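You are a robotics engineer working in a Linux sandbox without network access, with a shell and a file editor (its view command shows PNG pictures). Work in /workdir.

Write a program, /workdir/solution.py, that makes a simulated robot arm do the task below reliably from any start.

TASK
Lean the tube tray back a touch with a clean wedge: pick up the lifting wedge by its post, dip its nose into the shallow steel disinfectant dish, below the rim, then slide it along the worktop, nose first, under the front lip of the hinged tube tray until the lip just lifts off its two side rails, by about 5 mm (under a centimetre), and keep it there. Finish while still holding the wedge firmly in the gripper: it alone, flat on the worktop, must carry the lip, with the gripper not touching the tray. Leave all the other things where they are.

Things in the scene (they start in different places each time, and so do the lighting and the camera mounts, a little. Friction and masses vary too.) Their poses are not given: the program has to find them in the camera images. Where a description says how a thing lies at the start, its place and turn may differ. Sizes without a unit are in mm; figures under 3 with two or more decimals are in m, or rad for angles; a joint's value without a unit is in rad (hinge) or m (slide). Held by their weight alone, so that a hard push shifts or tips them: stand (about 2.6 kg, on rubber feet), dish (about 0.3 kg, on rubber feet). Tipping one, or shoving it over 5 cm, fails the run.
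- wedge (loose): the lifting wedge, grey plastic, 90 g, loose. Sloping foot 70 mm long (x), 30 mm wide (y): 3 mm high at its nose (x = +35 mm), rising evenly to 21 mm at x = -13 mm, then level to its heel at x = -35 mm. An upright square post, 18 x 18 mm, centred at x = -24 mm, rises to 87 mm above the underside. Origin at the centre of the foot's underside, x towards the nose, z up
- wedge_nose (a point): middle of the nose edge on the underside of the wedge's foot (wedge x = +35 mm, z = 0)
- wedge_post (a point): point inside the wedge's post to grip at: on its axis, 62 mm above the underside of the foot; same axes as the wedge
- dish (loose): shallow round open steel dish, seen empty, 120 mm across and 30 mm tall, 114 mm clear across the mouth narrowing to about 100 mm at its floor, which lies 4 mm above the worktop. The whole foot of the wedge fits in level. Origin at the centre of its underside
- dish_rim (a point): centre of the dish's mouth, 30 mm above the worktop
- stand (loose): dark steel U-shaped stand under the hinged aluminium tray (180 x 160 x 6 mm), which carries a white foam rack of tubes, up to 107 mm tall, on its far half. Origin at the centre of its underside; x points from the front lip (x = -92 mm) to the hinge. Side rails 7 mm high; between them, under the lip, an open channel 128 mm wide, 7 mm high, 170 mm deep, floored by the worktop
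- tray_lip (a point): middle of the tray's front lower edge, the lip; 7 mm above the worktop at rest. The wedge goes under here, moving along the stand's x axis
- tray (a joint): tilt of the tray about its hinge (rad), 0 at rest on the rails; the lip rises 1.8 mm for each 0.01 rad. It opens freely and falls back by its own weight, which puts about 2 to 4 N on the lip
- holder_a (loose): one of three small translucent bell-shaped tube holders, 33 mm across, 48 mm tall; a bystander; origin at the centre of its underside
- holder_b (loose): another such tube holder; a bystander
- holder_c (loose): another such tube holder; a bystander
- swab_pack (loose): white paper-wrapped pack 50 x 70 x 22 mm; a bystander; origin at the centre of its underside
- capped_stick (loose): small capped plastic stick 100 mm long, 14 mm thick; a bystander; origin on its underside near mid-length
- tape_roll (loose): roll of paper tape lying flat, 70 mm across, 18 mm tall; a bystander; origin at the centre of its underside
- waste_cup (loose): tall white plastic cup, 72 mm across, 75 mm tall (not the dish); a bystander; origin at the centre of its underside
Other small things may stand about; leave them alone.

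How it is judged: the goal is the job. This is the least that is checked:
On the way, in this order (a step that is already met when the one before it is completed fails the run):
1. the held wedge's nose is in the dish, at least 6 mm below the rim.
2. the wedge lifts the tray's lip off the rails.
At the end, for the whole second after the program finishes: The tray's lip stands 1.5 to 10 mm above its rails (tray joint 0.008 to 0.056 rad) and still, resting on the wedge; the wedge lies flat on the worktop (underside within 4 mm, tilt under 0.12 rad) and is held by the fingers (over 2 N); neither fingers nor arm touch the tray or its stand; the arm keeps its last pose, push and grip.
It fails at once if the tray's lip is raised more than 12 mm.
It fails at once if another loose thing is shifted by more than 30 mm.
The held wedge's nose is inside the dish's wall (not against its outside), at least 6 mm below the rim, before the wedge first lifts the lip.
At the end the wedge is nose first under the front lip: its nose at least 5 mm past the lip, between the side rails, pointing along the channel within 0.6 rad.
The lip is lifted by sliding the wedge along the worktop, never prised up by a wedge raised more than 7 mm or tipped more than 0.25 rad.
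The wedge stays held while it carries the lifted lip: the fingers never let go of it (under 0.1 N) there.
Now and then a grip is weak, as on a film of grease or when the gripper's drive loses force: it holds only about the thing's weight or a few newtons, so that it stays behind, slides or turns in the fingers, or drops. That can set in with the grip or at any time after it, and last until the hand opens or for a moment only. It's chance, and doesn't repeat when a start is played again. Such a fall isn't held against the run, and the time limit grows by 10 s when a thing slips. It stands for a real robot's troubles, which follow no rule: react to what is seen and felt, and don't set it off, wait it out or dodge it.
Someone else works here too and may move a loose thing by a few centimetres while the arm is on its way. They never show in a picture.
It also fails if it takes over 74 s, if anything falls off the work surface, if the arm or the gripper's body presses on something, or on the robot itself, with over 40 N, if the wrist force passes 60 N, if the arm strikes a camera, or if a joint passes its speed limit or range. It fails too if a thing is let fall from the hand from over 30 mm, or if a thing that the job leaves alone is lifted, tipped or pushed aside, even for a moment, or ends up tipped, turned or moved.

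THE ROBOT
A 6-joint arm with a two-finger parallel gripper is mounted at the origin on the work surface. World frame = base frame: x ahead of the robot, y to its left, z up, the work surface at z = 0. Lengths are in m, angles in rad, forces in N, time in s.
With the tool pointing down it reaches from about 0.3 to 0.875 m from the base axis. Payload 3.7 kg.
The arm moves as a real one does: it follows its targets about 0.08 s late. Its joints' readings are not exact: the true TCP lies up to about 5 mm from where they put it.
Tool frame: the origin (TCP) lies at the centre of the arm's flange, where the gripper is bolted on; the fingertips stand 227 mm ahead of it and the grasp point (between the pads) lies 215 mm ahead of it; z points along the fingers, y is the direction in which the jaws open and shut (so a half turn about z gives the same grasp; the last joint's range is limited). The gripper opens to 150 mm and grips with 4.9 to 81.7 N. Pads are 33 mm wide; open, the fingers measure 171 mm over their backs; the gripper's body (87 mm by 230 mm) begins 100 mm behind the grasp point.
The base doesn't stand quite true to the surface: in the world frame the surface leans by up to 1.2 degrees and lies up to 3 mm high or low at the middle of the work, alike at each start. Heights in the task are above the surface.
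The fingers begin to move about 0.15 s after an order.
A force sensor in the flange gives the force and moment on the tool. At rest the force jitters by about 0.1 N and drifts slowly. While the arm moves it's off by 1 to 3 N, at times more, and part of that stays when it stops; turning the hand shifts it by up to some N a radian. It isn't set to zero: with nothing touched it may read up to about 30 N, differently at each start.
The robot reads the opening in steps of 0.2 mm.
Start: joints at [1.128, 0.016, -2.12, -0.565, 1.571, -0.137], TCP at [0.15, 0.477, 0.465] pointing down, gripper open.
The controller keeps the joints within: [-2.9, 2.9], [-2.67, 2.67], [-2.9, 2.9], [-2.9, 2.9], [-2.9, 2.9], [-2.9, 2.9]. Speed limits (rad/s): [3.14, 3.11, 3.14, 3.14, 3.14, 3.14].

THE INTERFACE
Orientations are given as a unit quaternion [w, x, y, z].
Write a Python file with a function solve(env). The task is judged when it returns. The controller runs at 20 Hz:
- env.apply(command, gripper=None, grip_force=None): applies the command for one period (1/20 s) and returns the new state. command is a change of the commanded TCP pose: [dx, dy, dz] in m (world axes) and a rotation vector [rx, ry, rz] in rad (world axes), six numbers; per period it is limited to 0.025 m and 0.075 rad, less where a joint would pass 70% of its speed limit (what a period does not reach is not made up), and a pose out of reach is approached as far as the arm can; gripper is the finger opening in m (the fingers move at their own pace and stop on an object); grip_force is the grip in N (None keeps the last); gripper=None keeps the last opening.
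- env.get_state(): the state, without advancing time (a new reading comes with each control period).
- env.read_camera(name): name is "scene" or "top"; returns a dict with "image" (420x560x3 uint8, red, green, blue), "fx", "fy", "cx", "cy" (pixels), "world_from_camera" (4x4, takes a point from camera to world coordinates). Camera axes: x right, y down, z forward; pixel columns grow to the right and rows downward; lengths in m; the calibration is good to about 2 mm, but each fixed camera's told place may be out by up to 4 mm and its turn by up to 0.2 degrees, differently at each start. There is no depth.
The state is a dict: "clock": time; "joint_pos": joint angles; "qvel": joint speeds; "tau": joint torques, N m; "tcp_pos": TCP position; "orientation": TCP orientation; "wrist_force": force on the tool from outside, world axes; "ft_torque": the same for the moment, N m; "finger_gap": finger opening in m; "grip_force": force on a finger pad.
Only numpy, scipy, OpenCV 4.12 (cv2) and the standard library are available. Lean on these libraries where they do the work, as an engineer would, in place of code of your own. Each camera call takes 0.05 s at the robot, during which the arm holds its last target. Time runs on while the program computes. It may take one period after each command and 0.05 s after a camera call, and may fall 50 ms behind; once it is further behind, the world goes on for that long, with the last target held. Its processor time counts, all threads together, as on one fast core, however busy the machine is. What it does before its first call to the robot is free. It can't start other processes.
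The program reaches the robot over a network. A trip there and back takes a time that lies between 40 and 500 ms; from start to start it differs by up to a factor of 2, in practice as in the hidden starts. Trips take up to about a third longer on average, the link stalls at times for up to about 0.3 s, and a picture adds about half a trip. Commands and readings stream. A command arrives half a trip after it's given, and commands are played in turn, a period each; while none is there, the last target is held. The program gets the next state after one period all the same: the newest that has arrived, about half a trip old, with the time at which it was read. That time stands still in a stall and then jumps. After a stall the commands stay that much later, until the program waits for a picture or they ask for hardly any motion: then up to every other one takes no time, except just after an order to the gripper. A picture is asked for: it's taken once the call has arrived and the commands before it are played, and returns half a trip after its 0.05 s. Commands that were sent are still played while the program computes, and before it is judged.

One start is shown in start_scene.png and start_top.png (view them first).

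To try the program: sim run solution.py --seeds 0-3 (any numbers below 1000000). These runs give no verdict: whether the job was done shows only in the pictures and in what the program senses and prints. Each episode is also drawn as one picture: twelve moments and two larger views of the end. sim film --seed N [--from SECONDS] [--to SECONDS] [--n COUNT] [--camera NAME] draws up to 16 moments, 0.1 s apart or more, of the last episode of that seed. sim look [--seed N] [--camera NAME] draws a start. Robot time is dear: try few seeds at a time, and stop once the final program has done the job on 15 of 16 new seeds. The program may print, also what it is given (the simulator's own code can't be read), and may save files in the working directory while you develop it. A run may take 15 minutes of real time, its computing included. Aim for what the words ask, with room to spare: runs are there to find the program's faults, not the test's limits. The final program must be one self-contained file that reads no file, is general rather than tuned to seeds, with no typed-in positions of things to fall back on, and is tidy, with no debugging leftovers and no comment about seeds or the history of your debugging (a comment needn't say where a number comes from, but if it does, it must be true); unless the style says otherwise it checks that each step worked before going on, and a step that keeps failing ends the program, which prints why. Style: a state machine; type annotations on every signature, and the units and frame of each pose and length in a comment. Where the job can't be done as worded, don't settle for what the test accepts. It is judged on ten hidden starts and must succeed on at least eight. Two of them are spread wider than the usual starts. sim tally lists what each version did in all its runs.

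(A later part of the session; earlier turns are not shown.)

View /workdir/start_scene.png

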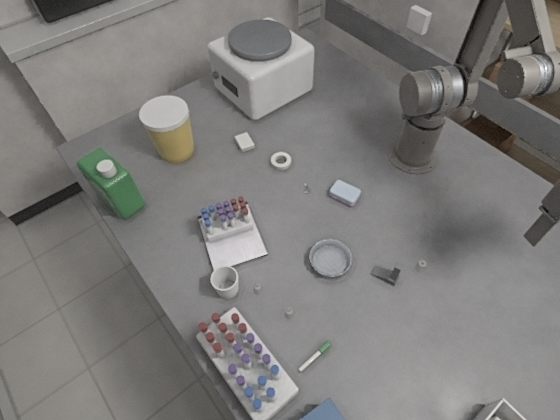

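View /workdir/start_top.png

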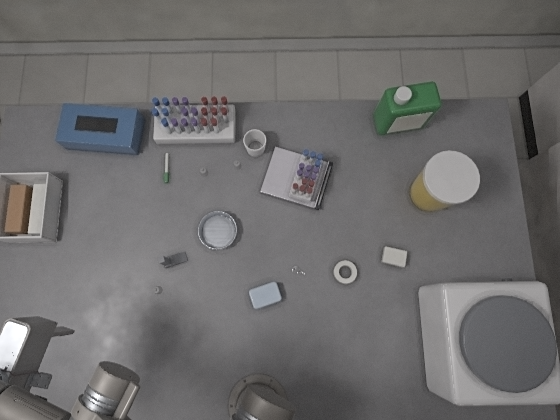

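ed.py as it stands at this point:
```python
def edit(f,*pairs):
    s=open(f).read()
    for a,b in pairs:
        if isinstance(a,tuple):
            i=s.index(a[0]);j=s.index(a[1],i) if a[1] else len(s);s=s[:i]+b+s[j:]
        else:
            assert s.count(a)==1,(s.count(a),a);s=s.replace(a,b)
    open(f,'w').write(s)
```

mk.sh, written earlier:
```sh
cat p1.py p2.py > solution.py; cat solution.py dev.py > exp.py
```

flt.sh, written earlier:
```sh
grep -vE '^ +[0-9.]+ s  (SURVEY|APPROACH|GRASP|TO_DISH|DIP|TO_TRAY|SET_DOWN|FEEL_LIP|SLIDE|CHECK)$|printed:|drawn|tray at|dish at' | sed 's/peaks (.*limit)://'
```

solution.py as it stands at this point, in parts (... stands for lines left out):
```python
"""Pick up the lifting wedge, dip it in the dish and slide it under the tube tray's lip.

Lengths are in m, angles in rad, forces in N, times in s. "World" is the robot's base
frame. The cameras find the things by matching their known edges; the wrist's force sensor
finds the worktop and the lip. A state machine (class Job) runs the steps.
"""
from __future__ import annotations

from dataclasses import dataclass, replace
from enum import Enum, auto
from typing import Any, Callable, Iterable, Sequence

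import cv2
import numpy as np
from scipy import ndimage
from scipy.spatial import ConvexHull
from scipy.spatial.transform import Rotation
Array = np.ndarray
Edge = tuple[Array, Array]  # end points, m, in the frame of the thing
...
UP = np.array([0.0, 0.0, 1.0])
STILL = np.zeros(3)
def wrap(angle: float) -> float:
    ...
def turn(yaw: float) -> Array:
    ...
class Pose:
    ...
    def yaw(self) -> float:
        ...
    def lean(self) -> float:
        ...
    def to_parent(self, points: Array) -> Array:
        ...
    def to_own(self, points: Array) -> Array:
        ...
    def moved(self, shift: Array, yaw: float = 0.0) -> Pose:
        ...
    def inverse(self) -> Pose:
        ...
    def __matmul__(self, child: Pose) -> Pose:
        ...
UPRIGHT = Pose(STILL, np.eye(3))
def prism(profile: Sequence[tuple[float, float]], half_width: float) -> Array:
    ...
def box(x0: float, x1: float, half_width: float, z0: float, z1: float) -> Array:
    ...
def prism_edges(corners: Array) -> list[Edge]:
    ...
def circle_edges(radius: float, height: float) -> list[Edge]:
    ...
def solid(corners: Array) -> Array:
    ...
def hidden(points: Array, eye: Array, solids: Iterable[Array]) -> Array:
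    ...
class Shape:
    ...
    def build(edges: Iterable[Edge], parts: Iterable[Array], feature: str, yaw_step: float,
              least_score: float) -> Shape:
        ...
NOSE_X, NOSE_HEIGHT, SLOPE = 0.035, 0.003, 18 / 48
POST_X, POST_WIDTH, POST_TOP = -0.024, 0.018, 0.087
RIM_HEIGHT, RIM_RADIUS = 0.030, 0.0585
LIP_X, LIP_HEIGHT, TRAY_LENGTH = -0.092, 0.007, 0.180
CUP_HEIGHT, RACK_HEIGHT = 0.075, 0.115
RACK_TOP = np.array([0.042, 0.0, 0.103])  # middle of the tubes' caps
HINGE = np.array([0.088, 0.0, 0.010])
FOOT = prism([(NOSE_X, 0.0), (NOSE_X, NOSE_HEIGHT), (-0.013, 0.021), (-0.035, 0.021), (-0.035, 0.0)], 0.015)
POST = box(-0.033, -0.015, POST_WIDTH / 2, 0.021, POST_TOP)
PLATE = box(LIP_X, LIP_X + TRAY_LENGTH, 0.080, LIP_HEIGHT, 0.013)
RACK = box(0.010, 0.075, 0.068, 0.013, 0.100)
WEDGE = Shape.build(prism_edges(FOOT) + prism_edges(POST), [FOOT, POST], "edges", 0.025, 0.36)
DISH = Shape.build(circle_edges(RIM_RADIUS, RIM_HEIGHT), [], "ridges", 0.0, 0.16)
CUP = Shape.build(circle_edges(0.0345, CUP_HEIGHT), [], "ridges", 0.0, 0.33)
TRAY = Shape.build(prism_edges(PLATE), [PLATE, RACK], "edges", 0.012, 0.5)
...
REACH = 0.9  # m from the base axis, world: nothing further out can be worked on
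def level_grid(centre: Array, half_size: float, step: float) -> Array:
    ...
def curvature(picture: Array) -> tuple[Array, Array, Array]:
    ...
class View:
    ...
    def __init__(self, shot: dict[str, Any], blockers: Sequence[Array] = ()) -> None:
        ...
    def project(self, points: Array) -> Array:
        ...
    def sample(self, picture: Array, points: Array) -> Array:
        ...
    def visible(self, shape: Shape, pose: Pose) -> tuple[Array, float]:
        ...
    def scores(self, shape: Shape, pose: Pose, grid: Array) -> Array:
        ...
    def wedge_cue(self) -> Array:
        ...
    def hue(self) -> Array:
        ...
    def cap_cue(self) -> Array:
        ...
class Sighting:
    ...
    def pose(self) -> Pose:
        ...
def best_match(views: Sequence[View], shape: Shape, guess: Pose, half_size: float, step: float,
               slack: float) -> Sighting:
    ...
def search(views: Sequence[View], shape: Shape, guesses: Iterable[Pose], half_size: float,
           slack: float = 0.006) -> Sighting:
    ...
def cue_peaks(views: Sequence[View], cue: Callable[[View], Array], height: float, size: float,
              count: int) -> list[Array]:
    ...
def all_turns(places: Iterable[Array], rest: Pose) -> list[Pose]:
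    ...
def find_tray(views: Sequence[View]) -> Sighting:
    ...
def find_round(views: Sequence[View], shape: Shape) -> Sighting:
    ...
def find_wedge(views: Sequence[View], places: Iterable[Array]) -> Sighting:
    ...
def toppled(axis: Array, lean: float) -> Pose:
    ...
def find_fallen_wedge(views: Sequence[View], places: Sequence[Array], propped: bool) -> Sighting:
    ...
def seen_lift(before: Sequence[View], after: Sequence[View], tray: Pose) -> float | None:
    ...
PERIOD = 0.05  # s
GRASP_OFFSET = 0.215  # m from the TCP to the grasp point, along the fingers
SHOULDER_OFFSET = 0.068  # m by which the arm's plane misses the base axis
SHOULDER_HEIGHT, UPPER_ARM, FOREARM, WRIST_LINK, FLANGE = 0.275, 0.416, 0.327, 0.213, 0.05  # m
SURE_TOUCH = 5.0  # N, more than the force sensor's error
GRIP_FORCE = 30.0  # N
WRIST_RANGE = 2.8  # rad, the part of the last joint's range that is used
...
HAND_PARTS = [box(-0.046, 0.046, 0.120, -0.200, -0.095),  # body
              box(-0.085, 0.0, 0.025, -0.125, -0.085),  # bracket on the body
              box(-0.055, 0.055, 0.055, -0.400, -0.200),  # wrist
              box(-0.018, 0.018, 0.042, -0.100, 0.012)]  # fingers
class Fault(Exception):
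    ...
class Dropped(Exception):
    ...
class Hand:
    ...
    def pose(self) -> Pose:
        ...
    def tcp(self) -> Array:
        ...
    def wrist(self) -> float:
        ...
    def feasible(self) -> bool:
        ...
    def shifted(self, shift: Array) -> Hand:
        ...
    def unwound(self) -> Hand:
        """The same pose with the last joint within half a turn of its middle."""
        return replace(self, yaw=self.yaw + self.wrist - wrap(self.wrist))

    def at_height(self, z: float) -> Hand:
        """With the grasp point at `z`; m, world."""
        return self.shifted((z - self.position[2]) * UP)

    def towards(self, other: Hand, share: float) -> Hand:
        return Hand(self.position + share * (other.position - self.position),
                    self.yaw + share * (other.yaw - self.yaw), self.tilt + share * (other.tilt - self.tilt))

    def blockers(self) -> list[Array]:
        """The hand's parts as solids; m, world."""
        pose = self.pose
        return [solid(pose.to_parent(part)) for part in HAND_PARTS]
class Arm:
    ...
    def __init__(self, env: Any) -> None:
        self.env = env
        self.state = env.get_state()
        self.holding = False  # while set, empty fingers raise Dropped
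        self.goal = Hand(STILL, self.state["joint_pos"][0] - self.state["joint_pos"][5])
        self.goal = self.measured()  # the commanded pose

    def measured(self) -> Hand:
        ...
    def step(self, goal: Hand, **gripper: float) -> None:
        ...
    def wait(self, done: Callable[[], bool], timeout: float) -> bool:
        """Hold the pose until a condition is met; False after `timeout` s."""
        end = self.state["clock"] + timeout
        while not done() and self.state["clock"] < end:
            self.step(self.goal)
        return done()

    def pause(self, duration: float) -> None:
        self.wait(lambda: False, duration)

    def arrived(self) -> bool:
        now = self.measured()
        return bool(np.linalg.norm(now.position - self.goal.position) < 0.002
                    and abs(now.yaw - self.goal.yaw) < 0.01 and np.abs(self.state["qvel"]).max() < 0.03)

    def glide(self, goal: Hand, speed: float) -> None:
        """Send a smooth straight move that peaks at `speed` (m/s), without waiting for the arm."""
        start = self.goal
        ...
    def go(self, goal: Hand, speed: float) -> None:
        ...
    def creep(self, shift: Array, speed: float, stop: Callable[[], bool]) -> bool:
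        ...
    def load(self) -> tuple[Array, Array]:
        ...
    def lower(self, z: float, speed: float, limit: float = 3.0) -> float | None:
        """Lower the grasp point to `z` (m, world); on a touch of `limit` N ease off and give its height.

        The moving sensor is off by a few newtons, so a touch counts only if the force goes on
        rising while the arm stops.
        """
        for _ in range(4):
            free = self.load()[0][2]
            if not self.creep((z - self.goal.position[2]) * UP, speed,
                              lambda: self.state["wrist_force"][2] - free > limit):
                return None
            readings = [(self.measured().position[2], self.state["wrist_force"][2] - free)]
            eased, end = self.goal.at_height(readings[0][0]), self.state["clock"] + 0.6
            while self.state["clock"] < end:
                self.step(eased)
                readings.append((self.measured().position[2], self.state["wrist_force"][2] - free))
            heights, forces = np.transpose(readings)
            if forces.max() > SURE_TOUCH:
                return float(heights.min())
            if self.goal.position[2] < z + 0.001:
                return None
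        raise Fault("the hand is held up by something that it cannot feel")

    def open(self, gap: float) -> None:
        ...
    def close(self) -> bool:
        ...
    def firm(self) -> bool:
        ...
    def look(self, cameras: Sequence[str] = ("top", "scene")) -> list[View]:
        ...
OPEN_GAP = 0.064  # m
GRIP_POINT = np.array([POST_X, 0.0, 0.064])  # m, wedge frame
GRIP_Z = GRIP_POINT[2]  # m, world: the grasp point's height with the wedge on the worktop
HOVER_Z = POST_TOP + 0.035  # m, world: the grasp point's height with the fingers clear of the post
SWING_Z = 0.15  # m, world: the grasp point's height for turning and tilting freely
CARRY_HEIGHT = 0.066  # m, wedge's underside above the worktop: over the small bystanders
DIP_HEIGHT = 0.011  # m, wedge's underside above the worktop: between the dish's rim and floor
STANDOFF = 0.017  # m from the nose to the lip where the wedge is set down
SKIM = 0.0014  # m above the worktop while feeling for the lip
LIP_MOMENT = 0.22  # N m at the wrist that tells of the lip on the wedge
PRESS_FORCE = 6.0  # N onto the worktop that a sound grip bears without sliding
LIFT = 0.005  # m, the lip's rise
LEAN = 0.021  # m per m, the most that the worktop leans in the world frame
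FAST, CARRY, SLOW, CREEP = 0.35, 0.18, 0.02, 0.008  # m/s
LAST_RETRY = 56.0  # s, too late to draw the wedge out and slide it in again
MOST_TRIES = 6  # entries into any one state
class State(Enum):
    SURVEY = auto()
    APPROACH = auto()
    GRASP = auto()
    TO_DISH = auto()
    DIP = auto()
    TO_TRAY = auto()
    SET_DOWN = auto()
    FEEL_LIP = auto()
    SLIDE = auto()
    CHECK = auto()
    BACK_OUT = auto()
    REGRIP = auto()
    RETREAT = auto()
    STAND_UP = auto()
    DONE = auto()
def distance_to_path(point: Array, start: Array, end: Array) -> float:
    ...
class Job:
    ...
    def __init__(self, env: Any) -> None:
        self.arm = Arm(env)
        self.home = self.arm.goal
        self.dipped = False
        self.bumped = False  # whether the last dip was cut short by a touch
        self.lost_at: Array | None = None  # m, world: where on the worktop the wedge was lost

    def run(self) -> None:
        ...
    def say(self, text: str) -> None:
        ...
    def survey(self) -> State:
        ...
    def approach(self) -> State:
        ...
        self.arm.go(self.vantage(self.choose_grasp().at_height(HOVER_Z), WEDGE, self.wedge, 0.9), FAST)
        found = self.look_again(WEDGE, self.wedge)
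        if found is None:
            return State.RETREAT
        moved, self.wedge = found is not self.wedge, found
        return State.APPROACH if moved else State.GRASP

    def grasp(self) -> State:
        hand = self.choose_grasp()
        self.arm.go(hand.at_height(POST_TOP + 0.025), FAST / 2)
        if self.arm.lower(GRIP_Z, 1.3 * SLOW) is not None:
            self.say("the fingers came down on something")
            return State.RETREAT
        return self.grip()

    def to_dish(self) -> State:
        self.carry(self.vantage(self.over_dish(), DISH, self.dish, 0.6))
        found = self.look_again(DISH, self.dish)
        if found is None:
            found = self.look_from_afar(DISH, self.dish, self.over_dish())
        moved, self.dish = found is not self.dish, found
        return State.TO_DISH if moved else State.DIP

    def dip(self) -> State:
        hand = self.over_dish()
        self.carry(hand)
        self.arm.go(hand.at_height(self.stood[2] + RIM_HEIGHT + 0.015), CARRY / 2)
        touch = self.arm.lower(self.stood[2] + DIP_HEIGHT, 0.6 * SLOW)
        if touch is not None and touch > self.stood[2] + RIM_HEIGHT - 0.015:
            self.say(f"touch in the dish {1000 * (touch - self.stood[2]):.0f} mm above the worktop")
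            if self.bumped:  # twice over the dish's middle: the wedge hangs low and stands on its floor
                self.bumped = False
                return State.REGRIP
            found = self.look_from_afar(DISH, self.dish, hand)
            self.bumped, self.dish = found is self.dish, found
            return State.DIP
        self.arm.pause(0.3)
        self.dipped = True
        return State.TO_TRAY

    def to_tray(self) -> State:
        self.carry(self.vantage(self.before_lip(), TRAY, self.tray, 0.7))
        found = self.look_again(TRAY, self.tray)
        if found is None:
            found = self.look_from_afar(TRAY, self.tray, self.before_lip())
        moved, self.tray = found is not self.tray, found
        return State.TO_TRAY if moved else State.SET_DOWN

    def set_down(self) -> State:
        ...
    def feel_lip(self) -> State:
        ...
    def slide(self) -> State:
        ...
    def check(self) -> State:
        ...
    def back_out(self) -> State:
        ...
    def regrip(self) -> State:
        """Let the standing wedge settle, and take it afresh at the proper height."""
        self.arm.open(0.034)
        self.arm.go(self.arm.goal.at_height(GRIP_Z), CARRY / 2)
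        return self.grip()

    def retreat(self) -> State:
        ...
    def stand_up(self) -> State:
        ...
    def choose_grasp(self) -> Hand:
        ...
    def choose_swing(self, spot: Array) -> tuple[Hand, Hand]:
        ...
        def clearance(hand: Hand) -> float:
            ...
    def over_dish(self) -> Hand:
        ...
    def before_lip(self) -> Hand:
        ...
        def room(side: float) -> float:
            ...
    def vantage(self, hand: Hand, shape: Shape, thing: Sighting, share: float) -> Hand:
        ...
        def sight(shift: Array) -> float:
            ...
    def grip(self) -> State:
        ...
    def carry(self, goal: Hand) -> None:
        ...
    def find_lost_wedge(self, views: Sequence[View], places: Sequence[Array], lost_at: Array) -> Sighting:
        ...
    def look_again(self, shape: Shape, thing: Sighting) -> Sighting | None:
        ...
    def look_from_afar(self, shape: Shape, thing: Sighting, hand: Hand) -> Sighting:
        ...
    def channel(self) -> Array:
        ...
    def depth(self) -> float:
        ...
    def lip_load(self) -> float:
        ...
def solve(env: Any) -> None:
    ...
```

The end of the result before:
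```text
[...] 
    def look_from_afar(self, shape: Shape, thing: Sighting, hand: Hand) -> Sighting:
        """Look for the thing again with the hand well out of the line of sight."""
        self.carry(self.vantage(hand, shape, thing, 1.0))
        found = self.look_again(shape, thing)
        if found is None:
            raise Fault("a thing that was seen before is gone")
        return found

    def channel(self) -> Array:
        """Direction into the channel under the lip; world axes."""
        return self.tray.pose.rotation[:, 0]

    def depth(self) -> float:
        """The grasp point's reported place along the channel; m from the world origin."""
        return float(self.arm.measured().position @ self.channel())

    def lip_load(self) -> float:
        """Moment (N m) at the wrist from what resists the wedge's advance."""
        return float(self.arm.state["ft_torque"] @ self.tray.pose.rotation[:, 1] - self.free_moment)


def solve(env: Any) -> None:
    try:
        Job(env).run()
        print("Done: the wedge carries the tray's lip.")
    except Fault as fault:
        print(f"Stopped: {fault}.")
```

```bash
cd /workdir; python3 - <<'E'
from ed import edit
edit('p2.py',
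('''        rising while the arm stops.
        """
        for _ in range(4):''','''        rising while the arm stops, or if it keeps coming back, as when the wedge yields in a weak grip.
        """
        for _ in range(3):'''),
('''                return float(heights.min())
''','''                break
'''),
('''        raise Fault("the hand is held up by something that it cannot feel")
''','''        return float(heights.min())
'''),
('''self.state["joint_pos"][5])
''','''self.state["joint_pos"][5])  # fixes the yaw's turn
'''),
("    def pause(self, duration: float) -> None:\n",'    def pause(self, duration: float) -> None:\n        """Hold the pose for `duration` s."""\n'),
("    def arrived(self) -> bool:\n",'    def arrived(self) -> bool:\n        """Whether the arm rests within 2 mm and 0.01 rad of the commanded pose."""\n'),
("    def towards(self, other: Hand, share: float) -> Hand:\n",'    def towards(self, other: Hand, share: float) -> Hand:\n        """The pose a share of the way to another."""\n'),
("    def grasp(self) -> State:\n",'    def grasp(self) -> State:\n        """Come down around the post and close."""\n'),
("    def to_dish(self) -> State:\n",'    def to_dish(self) -> State:\n        """Carry the wedge to the dish and see whether that is still there."""\n'),
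("    def dip(self) -> State:\n",'    def dip(self) -> State:\n        """Lower the whole foot into the dish, feeling for the rim."""\n'),
("    def to_tray(self) -> State:\n",'    def to_tray(self) -> State:\n        """Carry the wedge to the tray and see whether that is still there."""\n'),
("        self.home = self.arm.goal\n","        self.home = self.arm.goal  # the start pose, out of the cameras' way\n"),
("        self.arm.open(0.034)\n","        self.arm.open(POST_WIDTH + 0.016)\n"),
)
edit('p1.py',('''Lengths are in m, angles in rad, forces in N, times in s. "World" is the robot's base
frame. The''','''Lengths are in m, angles in rad, forces in N, times in s. "World" is the robot's base
frame; poses and points are in it unless a comment names another. The'''),
(("frame; poses and points",'"""\nfrom __future'),'''frame; poses and points are in it unless a comment names another. The cameras find the
things by matching their known edges; the wrist's force sensor finds the worktop and the
lip. A state machine (class Job) runs the steps.
'''))
E
sh mk.sh; awk 'length>120{print FILENAME": "FNR}' solution.py; sim run solution.py --seeds 100-107 | tee f1.txt | sh flt.sh
```

```text
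seed 100: ran (38.11 s, 2.15 s of it while the program computed)
   {'wrist_N': 10.3, 'joint_speed': 0.26}
      0.0 s  wedge at [0.615 0.188] m, match 0.57
      5.7 s  match 0.50 in its place, at best 0.50 (0 mm and 0.00 rad off)
     13.0 s  match 0.59 in its place, at best 0.59 (0 mm and 0.00 rad off)
     22.0 s  match 0.89 in its place, at best 0.88 (2 mm and -0.01 rad off)
     29.7 s  worktop felt +3.5 mm from its last height
     33.1 s  lip felt -7.1 mm from where it was seen
     36.7 s  lip load 1.02 N m, grip 30 N, lip seen 4.7 mm up
    Done: the wedge carries the tray's lip.
seed 101: ran (37.94 s, 2.5 s of it while the program computed)
   {'wrist_N': 10.43, 'joint_speed': 0.31}
      0.0 s  wedge at [0.568 0.409] m, match 0.59
      5.1 s  match 0.66 in its place, at best 0.67 (2 mm and 0.05 rad off)
      9.5 s  poor grip: gap 18 mm, 14 N
      9.5 s  REGRIP
     14.1 s  match 0.48 in its place, at best 0.48 (0 mm and 0.00 rad off)
     22.0 s  match 0.85 in its place, at best 0.85 (4 mm and -0.01 rad off)
     29.3 s  worktop felt +10.0 mm from its last height
     33.1 s  lip felt -4.0 mm from where it was seen
     36.5 s  lip load 0.64 N m, grip 30 N, lip seen 5.8 mm up
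    Done: the wedge carries the tray's lip.
seed 102: ran (35.85 s, 2.06 s of it while the program computed)
   {'wrist_N': 10.02, 'joint_speed': 0.22}; upsets: ['wedge was moved 26 mm at 3.6 s']
      0.0 s  wedge at [0.48  0.273] m, match 0.59
      4.2 s  match 0.25 in its place, at best 0.72 (25 mm and -0.02 rad off)
      5.1 s  match 0.69 in its place, at best 0.69 (0 mm and 0.02 rad off)
     11.7 s  match 0.42 in its place, at best 0.42 (1 mm and 0.00 rad off)
     19.6 s  match 0.86 in its place, at best 0.86 (2 mm and 0.00 rad off)
     26.7 s  worktop felt +5.4 mm from its last height
     31.0 s  lip felt +0.3 mm from where it was seen
     34.4 s  lip load 0.56 N m, grip 30 N, lip seen 5.3 mm up
    Done: the wedge carries the tray's lip.
seed 103: ran (39.0 s, 2.55 s of it while the program computed)
   {'wrist_N': 12.92, 'joint_speed': 0.24}; upsets: ['wedge was moved 18 mm at 4.9 s']
      0.0 s  wedge at [0.495 0.026] m, match 0.58
      5.9 s  match 0.13 in its place, at best 0.63 (21 mm and 0.05 rad off)
      6.7 s  match 0.57 in its place, at best 0.58 (1 mm and 0.02 rad off)
     13.9 s  match 0.45 in its place, at best 0.45 (1 mm and 0.00 rad off)
     23.1 s  match 0.75 in its place, at best 0.74 (1 mm and -0.02 rad off)
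     30.0 s  worktop felt +2.1 mm from its last height
     34.3 s  lip felt +0.9 mm from where it was seen
     37.5 s  lip load 0.60 N m, grip 30 N, lip seen 6.0 mm up
    Done: the wedge carries the tray's lip.
seed 104: ran (40.06 s, 2.52 s of it while the program computed)
   {'wrist_N': 10.13, 'joint_speed': 0.33}
      0.0 s  wedge at [0.422 0.176] m, match 0.59
      5.1 s  match 0.61 in its place, at best 0.61 (1 mm and -0.02 rad off)
     12.6 s  match 0.30 in its place, at best 0.30 (1 mm and 0.00 rad off)
     21.9 s  match 0.91 in its place, at best 0.91 (1 mm and 0.01 rad off)
     30.3 s  worktop felt -1.2 mm from its last height
     34.9 s  lip felt -0.1 mm from where it was seen
     38.5 s  lip load 0.76 N m, grip 30 N, lip seen 6.2 mm up
    Done: the wedge carries the tray's lip.
seed 105: ran (39.86 s, 2.42 s of it while the program computed)
   {'wrist_N': 8.34, 'joint_speed': 0.37}; upsets: ['wedge was moved 29 mm at 4.3 s']
      0.0 s  wedge at [0.548 0.419] m, match 0.60
      4.7 s  match 0.06 in its place, at best 0.54 (30 mm and -0.03 rad off)
      5.7 s  match 0.54 in its place, at best 0.54 (0 mm and 0.02 rad off)
     14.7 s  match 0.23 in its place, at best 0.23 (1 mm and 0.00 rad off)
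     22.6 s  match 0.84 in its place, at best 0.85 (3 mm and -0.02 rad off)
     31.2 s  worktop felt +5.4 mm from its last height
     34.8 s  lip felt -6.3 mm from where it was seen
     38.4 s  lip load 0.92 N m, grip 30 N, lip seen 5.2 mm up
    Done: the wedge carries the tray's lip.
seed 106: ran (39.85 s, 2.51 s of it while the program computed)
   {'wrist_N': 9.79, 'joint_speed': 0.33}
      0.0 s  wedge at [0.633 0.079] m, match 0.65
      5.8 s  match 0.66 in its place, at best 0.66 (0 mm and 0.02 rad off)
     13.2 s  match 0.40 in its place, at best 0.40 (1 mm and 0.00 rad off)
     22.4 s  match 0.85 in its place, at best 0.85 (4 mm and -0.02 rad off)
     30.7 s  worktop felt +2.8 mm from its last height
     34.7 s  lip felt -3.7 mm from where it was seen
     38.4 s  lip load 0.73 N m, grip 30 N, lip seen 5.9 mm up
    Done: the wedge carries the tray's lip.
seed 107: ran (39.09 s, 2.57 s of it while the program computed)
   {'wrist_N': 18.24, 'joint_speed': 0.29}
      0.0 s  wedge at [0.478 0.341] m, match 0.57
      5.8 s  match 0.60 in its place, at best 0.61 (1 mm and 0.02 rad off)
     13.2 s  match 0.46 in its place, at best 0.46 (1 mm and 0.00 rad off)
     22.5 s  match 0.78 in its place, at best 0.79 (4 mm and 0.01 rad off)
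     29.9 s  worktop felt +6.8 mm from its last height
     34.0 s  lip felt -3.7 mm from where it was seen
     37.6 s  lip load 1.03 N m, grip 30 N, lip seen 4.9 mm up
    Done: the wedge carries the tray's lip.
8 run
```

```bash
cd /workdir; sim run solution.py --seeds 108-115 | tee f2.txt | sh flt.sh | grep -v "in its place"; python3 - <<'E'
import cv2,glob,numpy as np,os
T=[]
for s in range(100,116):
    im=cv2.imread(max(glob.glob(f'pics/film_*_{s}.png'),key=os.path.getmtime))
    a=im[0:225,0:300];b=im[675:,600:]
    T.append(np.hstack([cv2.resize(a[20:215,50:250],(300,292)),cv2.resize(b[40:430,100:500],(300,292),interpolation=cv2.INTER_AREA)]));cv2.putText(T[-1],str(s),(5,20),0,.6,(0,255,255),2)
T+=[T[0]*0]*2
cv2.imwrite('z.png',np.vstack([np.hstack(T[i:i+3]) for i in range(0,18,3)]))
E
```

View /workdir/z.png

```text
seed 108: ran (38.44 s, 2.42 s of it while the program computed)
   {'wrist_N': 10.99, 'joint_speed': 0.21}; upsets: ['wedge was moved 27 mm at 3.6 s']
      0.0 s  wedge at [0.422 0.463] m, match 0.61
     29.6 s  worktop felt +7.0 mm from its last height
     33.4 s  lip felt -3.2 mm from where it was seen
     37.0 s  lip load 0.72 N m, grip 30 N, lip seen 5.1 mm up
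    Done: the wedge carries the tray's lip.
seed 109: ran (38.88 s, 2.34 s of it while the program computed)
   {'wrist_N': 9.11, 'joint_speed': 0.35}
      0.0 s  wedge at [0.491 0.207] m, match 0.69
     30.1 s  worktop felt +2.5 mm from its last height
     33.9 s  lip felt -4.9 mm from where it was seen
     37.4 s  lip load 0.71 N m, grip 30 N, lip seen 4.7 mm up
    Done: the wedge carries the tray's lip.
seed 110: ran (39.16 s, 2.52 s of it while the program computed)
   {'wrist_N': 10.72, 'joint_speed': 0.37}
      0.0 s  wedge at [0.598 0.23 ] m, match 0.51
     29.7 s  worktop felt +1.7 mm from its last height
     34.1 s  lip felt +0.6 mm from where it was seen
     37.7 s  lip load 0.86 N m, grip 30 N, lip seen 5.0 mm up
    Done: the wedge carries the tray's lip.
seed 111: ran (36.38 s, 2.49 s of it while the program computed)
   {'wrist_N': 17.48, 'joint_speed': 0.35}
      0.0 s  wedge at [0.645 0.121] m, match 0.62
     28.1 s  worktop felt +6.5 mm from its last height
     31.7 s  lip felt -5.4 mm from where it was seen
     35.0 s  lip load 1.06 N m, grip 30 N, lip seen 4.6 mm up
    Done: the wedge carries the tray's lip.
seed 112: ran (41.75 s, 2.55 s of it while the program computed)
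   {'wrist_N': 15.82, 'joint_speed': 0.19}
      0.0 s  wedge at [0.443 0.179] m, match 0.59
     31.6 s  worktop felt +2.1 mm from its last height
     36.1 s  lip felt +0.4 mm from where it was seen
     40.2 s  lip load 1.42 N m, grip 30 N, lip seen 5.0 mm up
    Done: the wedge carries the tray's lip.
seed 113: ran (36.1 s, 2.39 s of it while the program computed)
   {'wrist_N': 9.69, 'joint_speed': 0.35}
      0.0 s  wedge at [0.463 0.256] m, match 0.61
     27.1 s  worktop felt +5.0 mm from its last height
     31.3 s  lip felt -0.7 mm from where it was seen
     34.6 s  lip load 0.56 N m, grip 30 N, lip seen 5.9 mm up
    Done: the wedge carries the tray's lip.
seed 114: ran (36.33 s, 1.52 s of it while the program computed)
   {'wrist_N': 19.12, 'joint_speed': 0.25}
      0.0 s  wedge at [0.497 0.103] m, match 0.52
     27.9 s  worktop felt +3.7 mm from its last height
     31.7 s  lip felt -4.0 mm from where it was seen
     34.9 s  lip load 0.90 N m, grip 30 N, lip seen 4.9 mm up
    Done: the wedge carries the tray's lip.
seed 115: ran (34.62 s, 2.48 s of it while the program computed)
   {'wrist_N': 9.01, 'joint_speed': 0.23}
      0.0 s  wedge at [0.387 0.254] m, match 0.54
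     26.2 s  worktop felt +4.1 mm from its last height
     29.9 s  lip felt -4.1 mm from where it was seen
     33.2 s  lip load 0.57 N m, grip 30 N, lip seen 5.5 mm up
    Done: the wedge carries the tray's lip.
8 run
```

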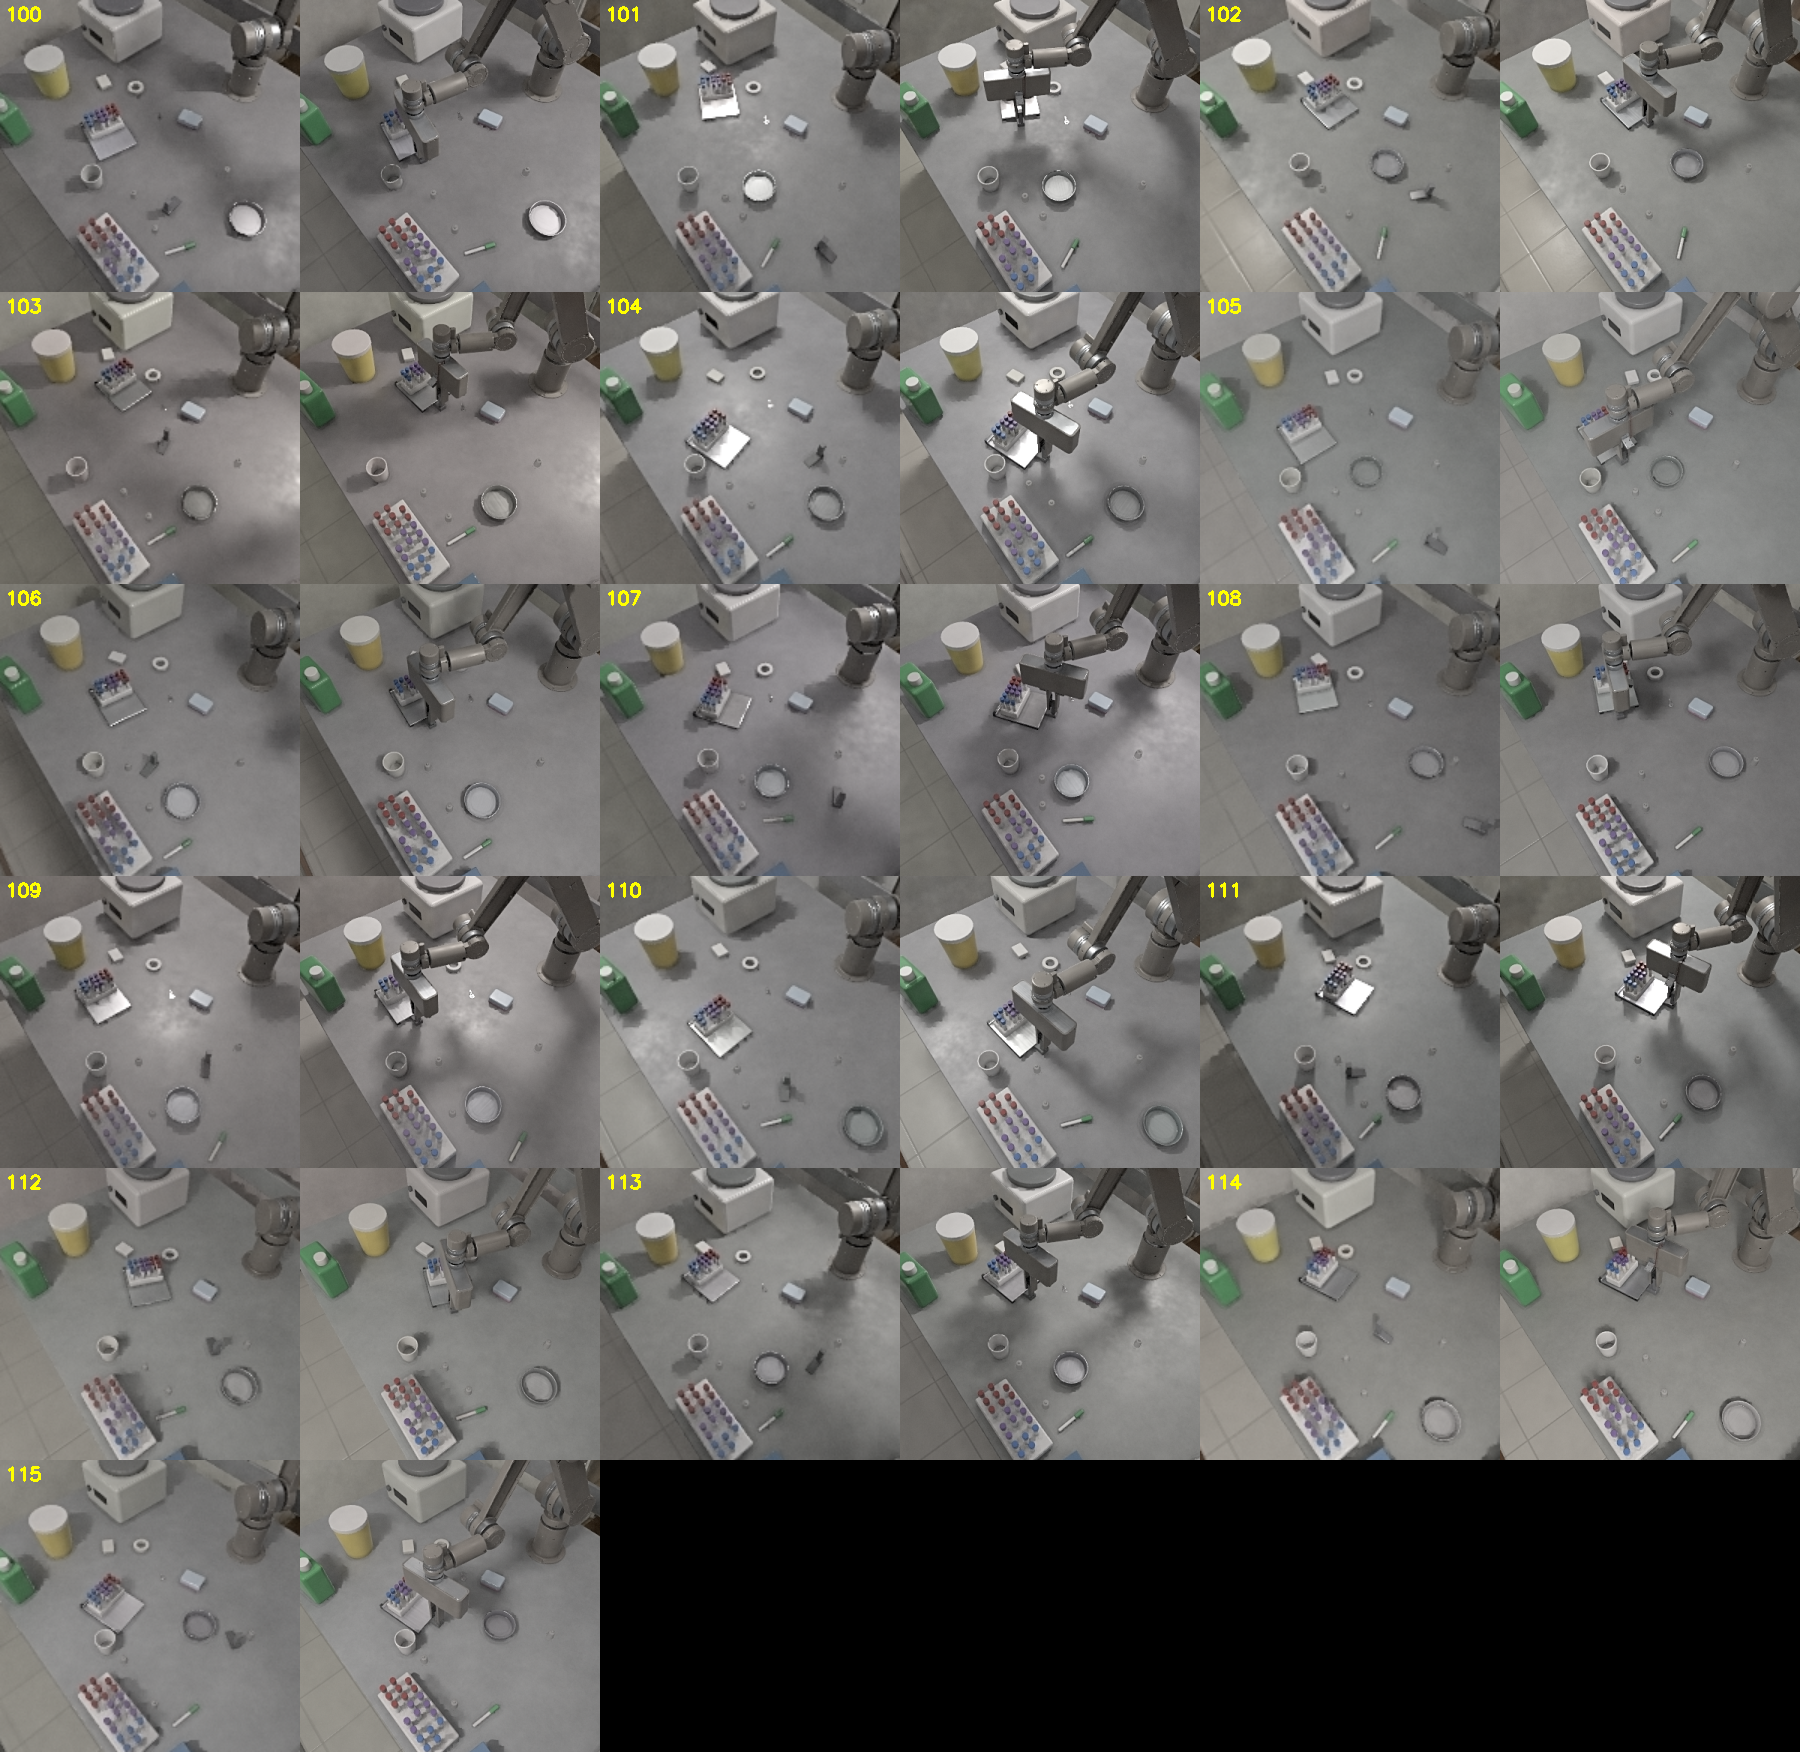

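```bash
cd /workdir; grep -A14 "^seed 109" f2.txt | grep -E "DIP|TO_TRAY"; sim film --seed 109 --from 16 --to 19.6 --n 4; cp $(ls -t pics/part_*_109.png|head -1) z.png; sim tally | tail -30; python3 - <<'E'
import ast
src=open('solution.py').read();t=ast.parse(src)
for n in ast.walk(t):
    if isinstance(n,ast.FunctionDef) and (n.returns is None or any(a.annotation is None and a.arg!='self' for a in n.args.args)):print('unannotated',n.name)
import re
for w in set(re.findall(r'^(?:def|class) (\w+)|^    def (\w+)|^([A-Z_]+) =',src,re.M)):
    w=''.join(w)
    if len(re.findall(r'\b'+w+r'\b',src,re.I))<2:print('unused',w)
print(len(src.splitlines()),re.findall('seed|pickle|debug',src,re.I))
E
```

View /workdir/z.png

```text
     12.7 s  DIP
     18.3 s  TO_TRAY
picture: /workdir/pics/part_2_109.png
version 1, cap.py: 3 runs, on seeds 0-2; peak wrist force 0 N, highest fall 0 mm, largest shift of a thing to be left alone 0 mm
version 2, cap.py: 21 runs, on seeds 3-23; peak wrist force 0 N, highest fall 0 mm, largest shift of a thing to be left alone 0 mm
version 3, exp.py: 2 runs, on seeds 0-1; peak wrist force 20 N, highest fall 0 mm, largest shift of a thing to be left alone 0 mm
version 4, exp.py: 4 runs, on seeds 1-4; peak wrist force 23 N, highest fall 0 mm, largest shift of a thing to be left alone 0 mm
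version 5, exp.py: 8 runs, on seeds 2,5-11; peak wrist force 38 N, highest fall 0 mm, largest shift of a thing to be left alone 0 mm
version 6, exp.py: 8 runs, on seeds 8,24-30; peak wrist force 21 N, highest fall 11 mm, largest shift of a thing to be left alone 0 mm
version 7, inj_a.py: 1 runs, on seeds 27; peak wrist force 9 N, highest fall 0 mm, largest shift of a thing to be left alone 0 mm
version 8, inj_b.py: 2 runs, on seeds 29-30; peak wrist force 20 N, highest fall 50 mm, largest shift of a thing to be left alone 0 mm
version 9, inj_c.py: 1 runs, on seeds 24; peak wrist force 17 N, highest fall 11 mm, largest shift of a thing to be left alone 0 mm
version 10, inj_b.py: 3 runs, on seeds 29-31; peak wrist force 21 N, highest fall 48 mm, largest shift of a thing to be left alone 0 mm
version 11, inj_c.py: 1 runs, on seeds 27; peak wrist force 11 N, highest fall 20 mm, largest shift of a thing to be left alone 0 mm
version 12, solution.py as it stands: 16 runs, on seeds 100-115; peak wrist force 19 N, highest fall 0 mm, largest shift of a thing to be left alone 0 mm
unused __matmul__
unused solve
1055 []
```

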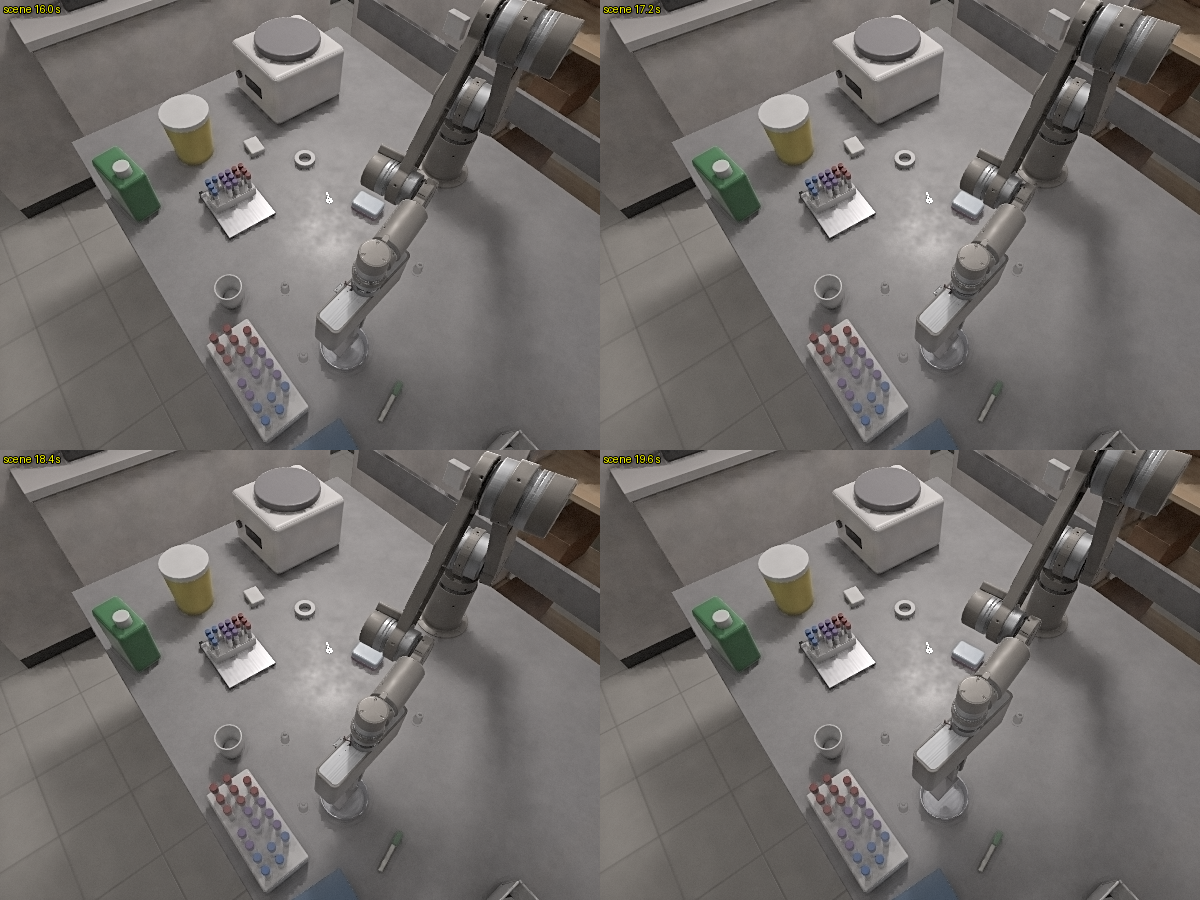

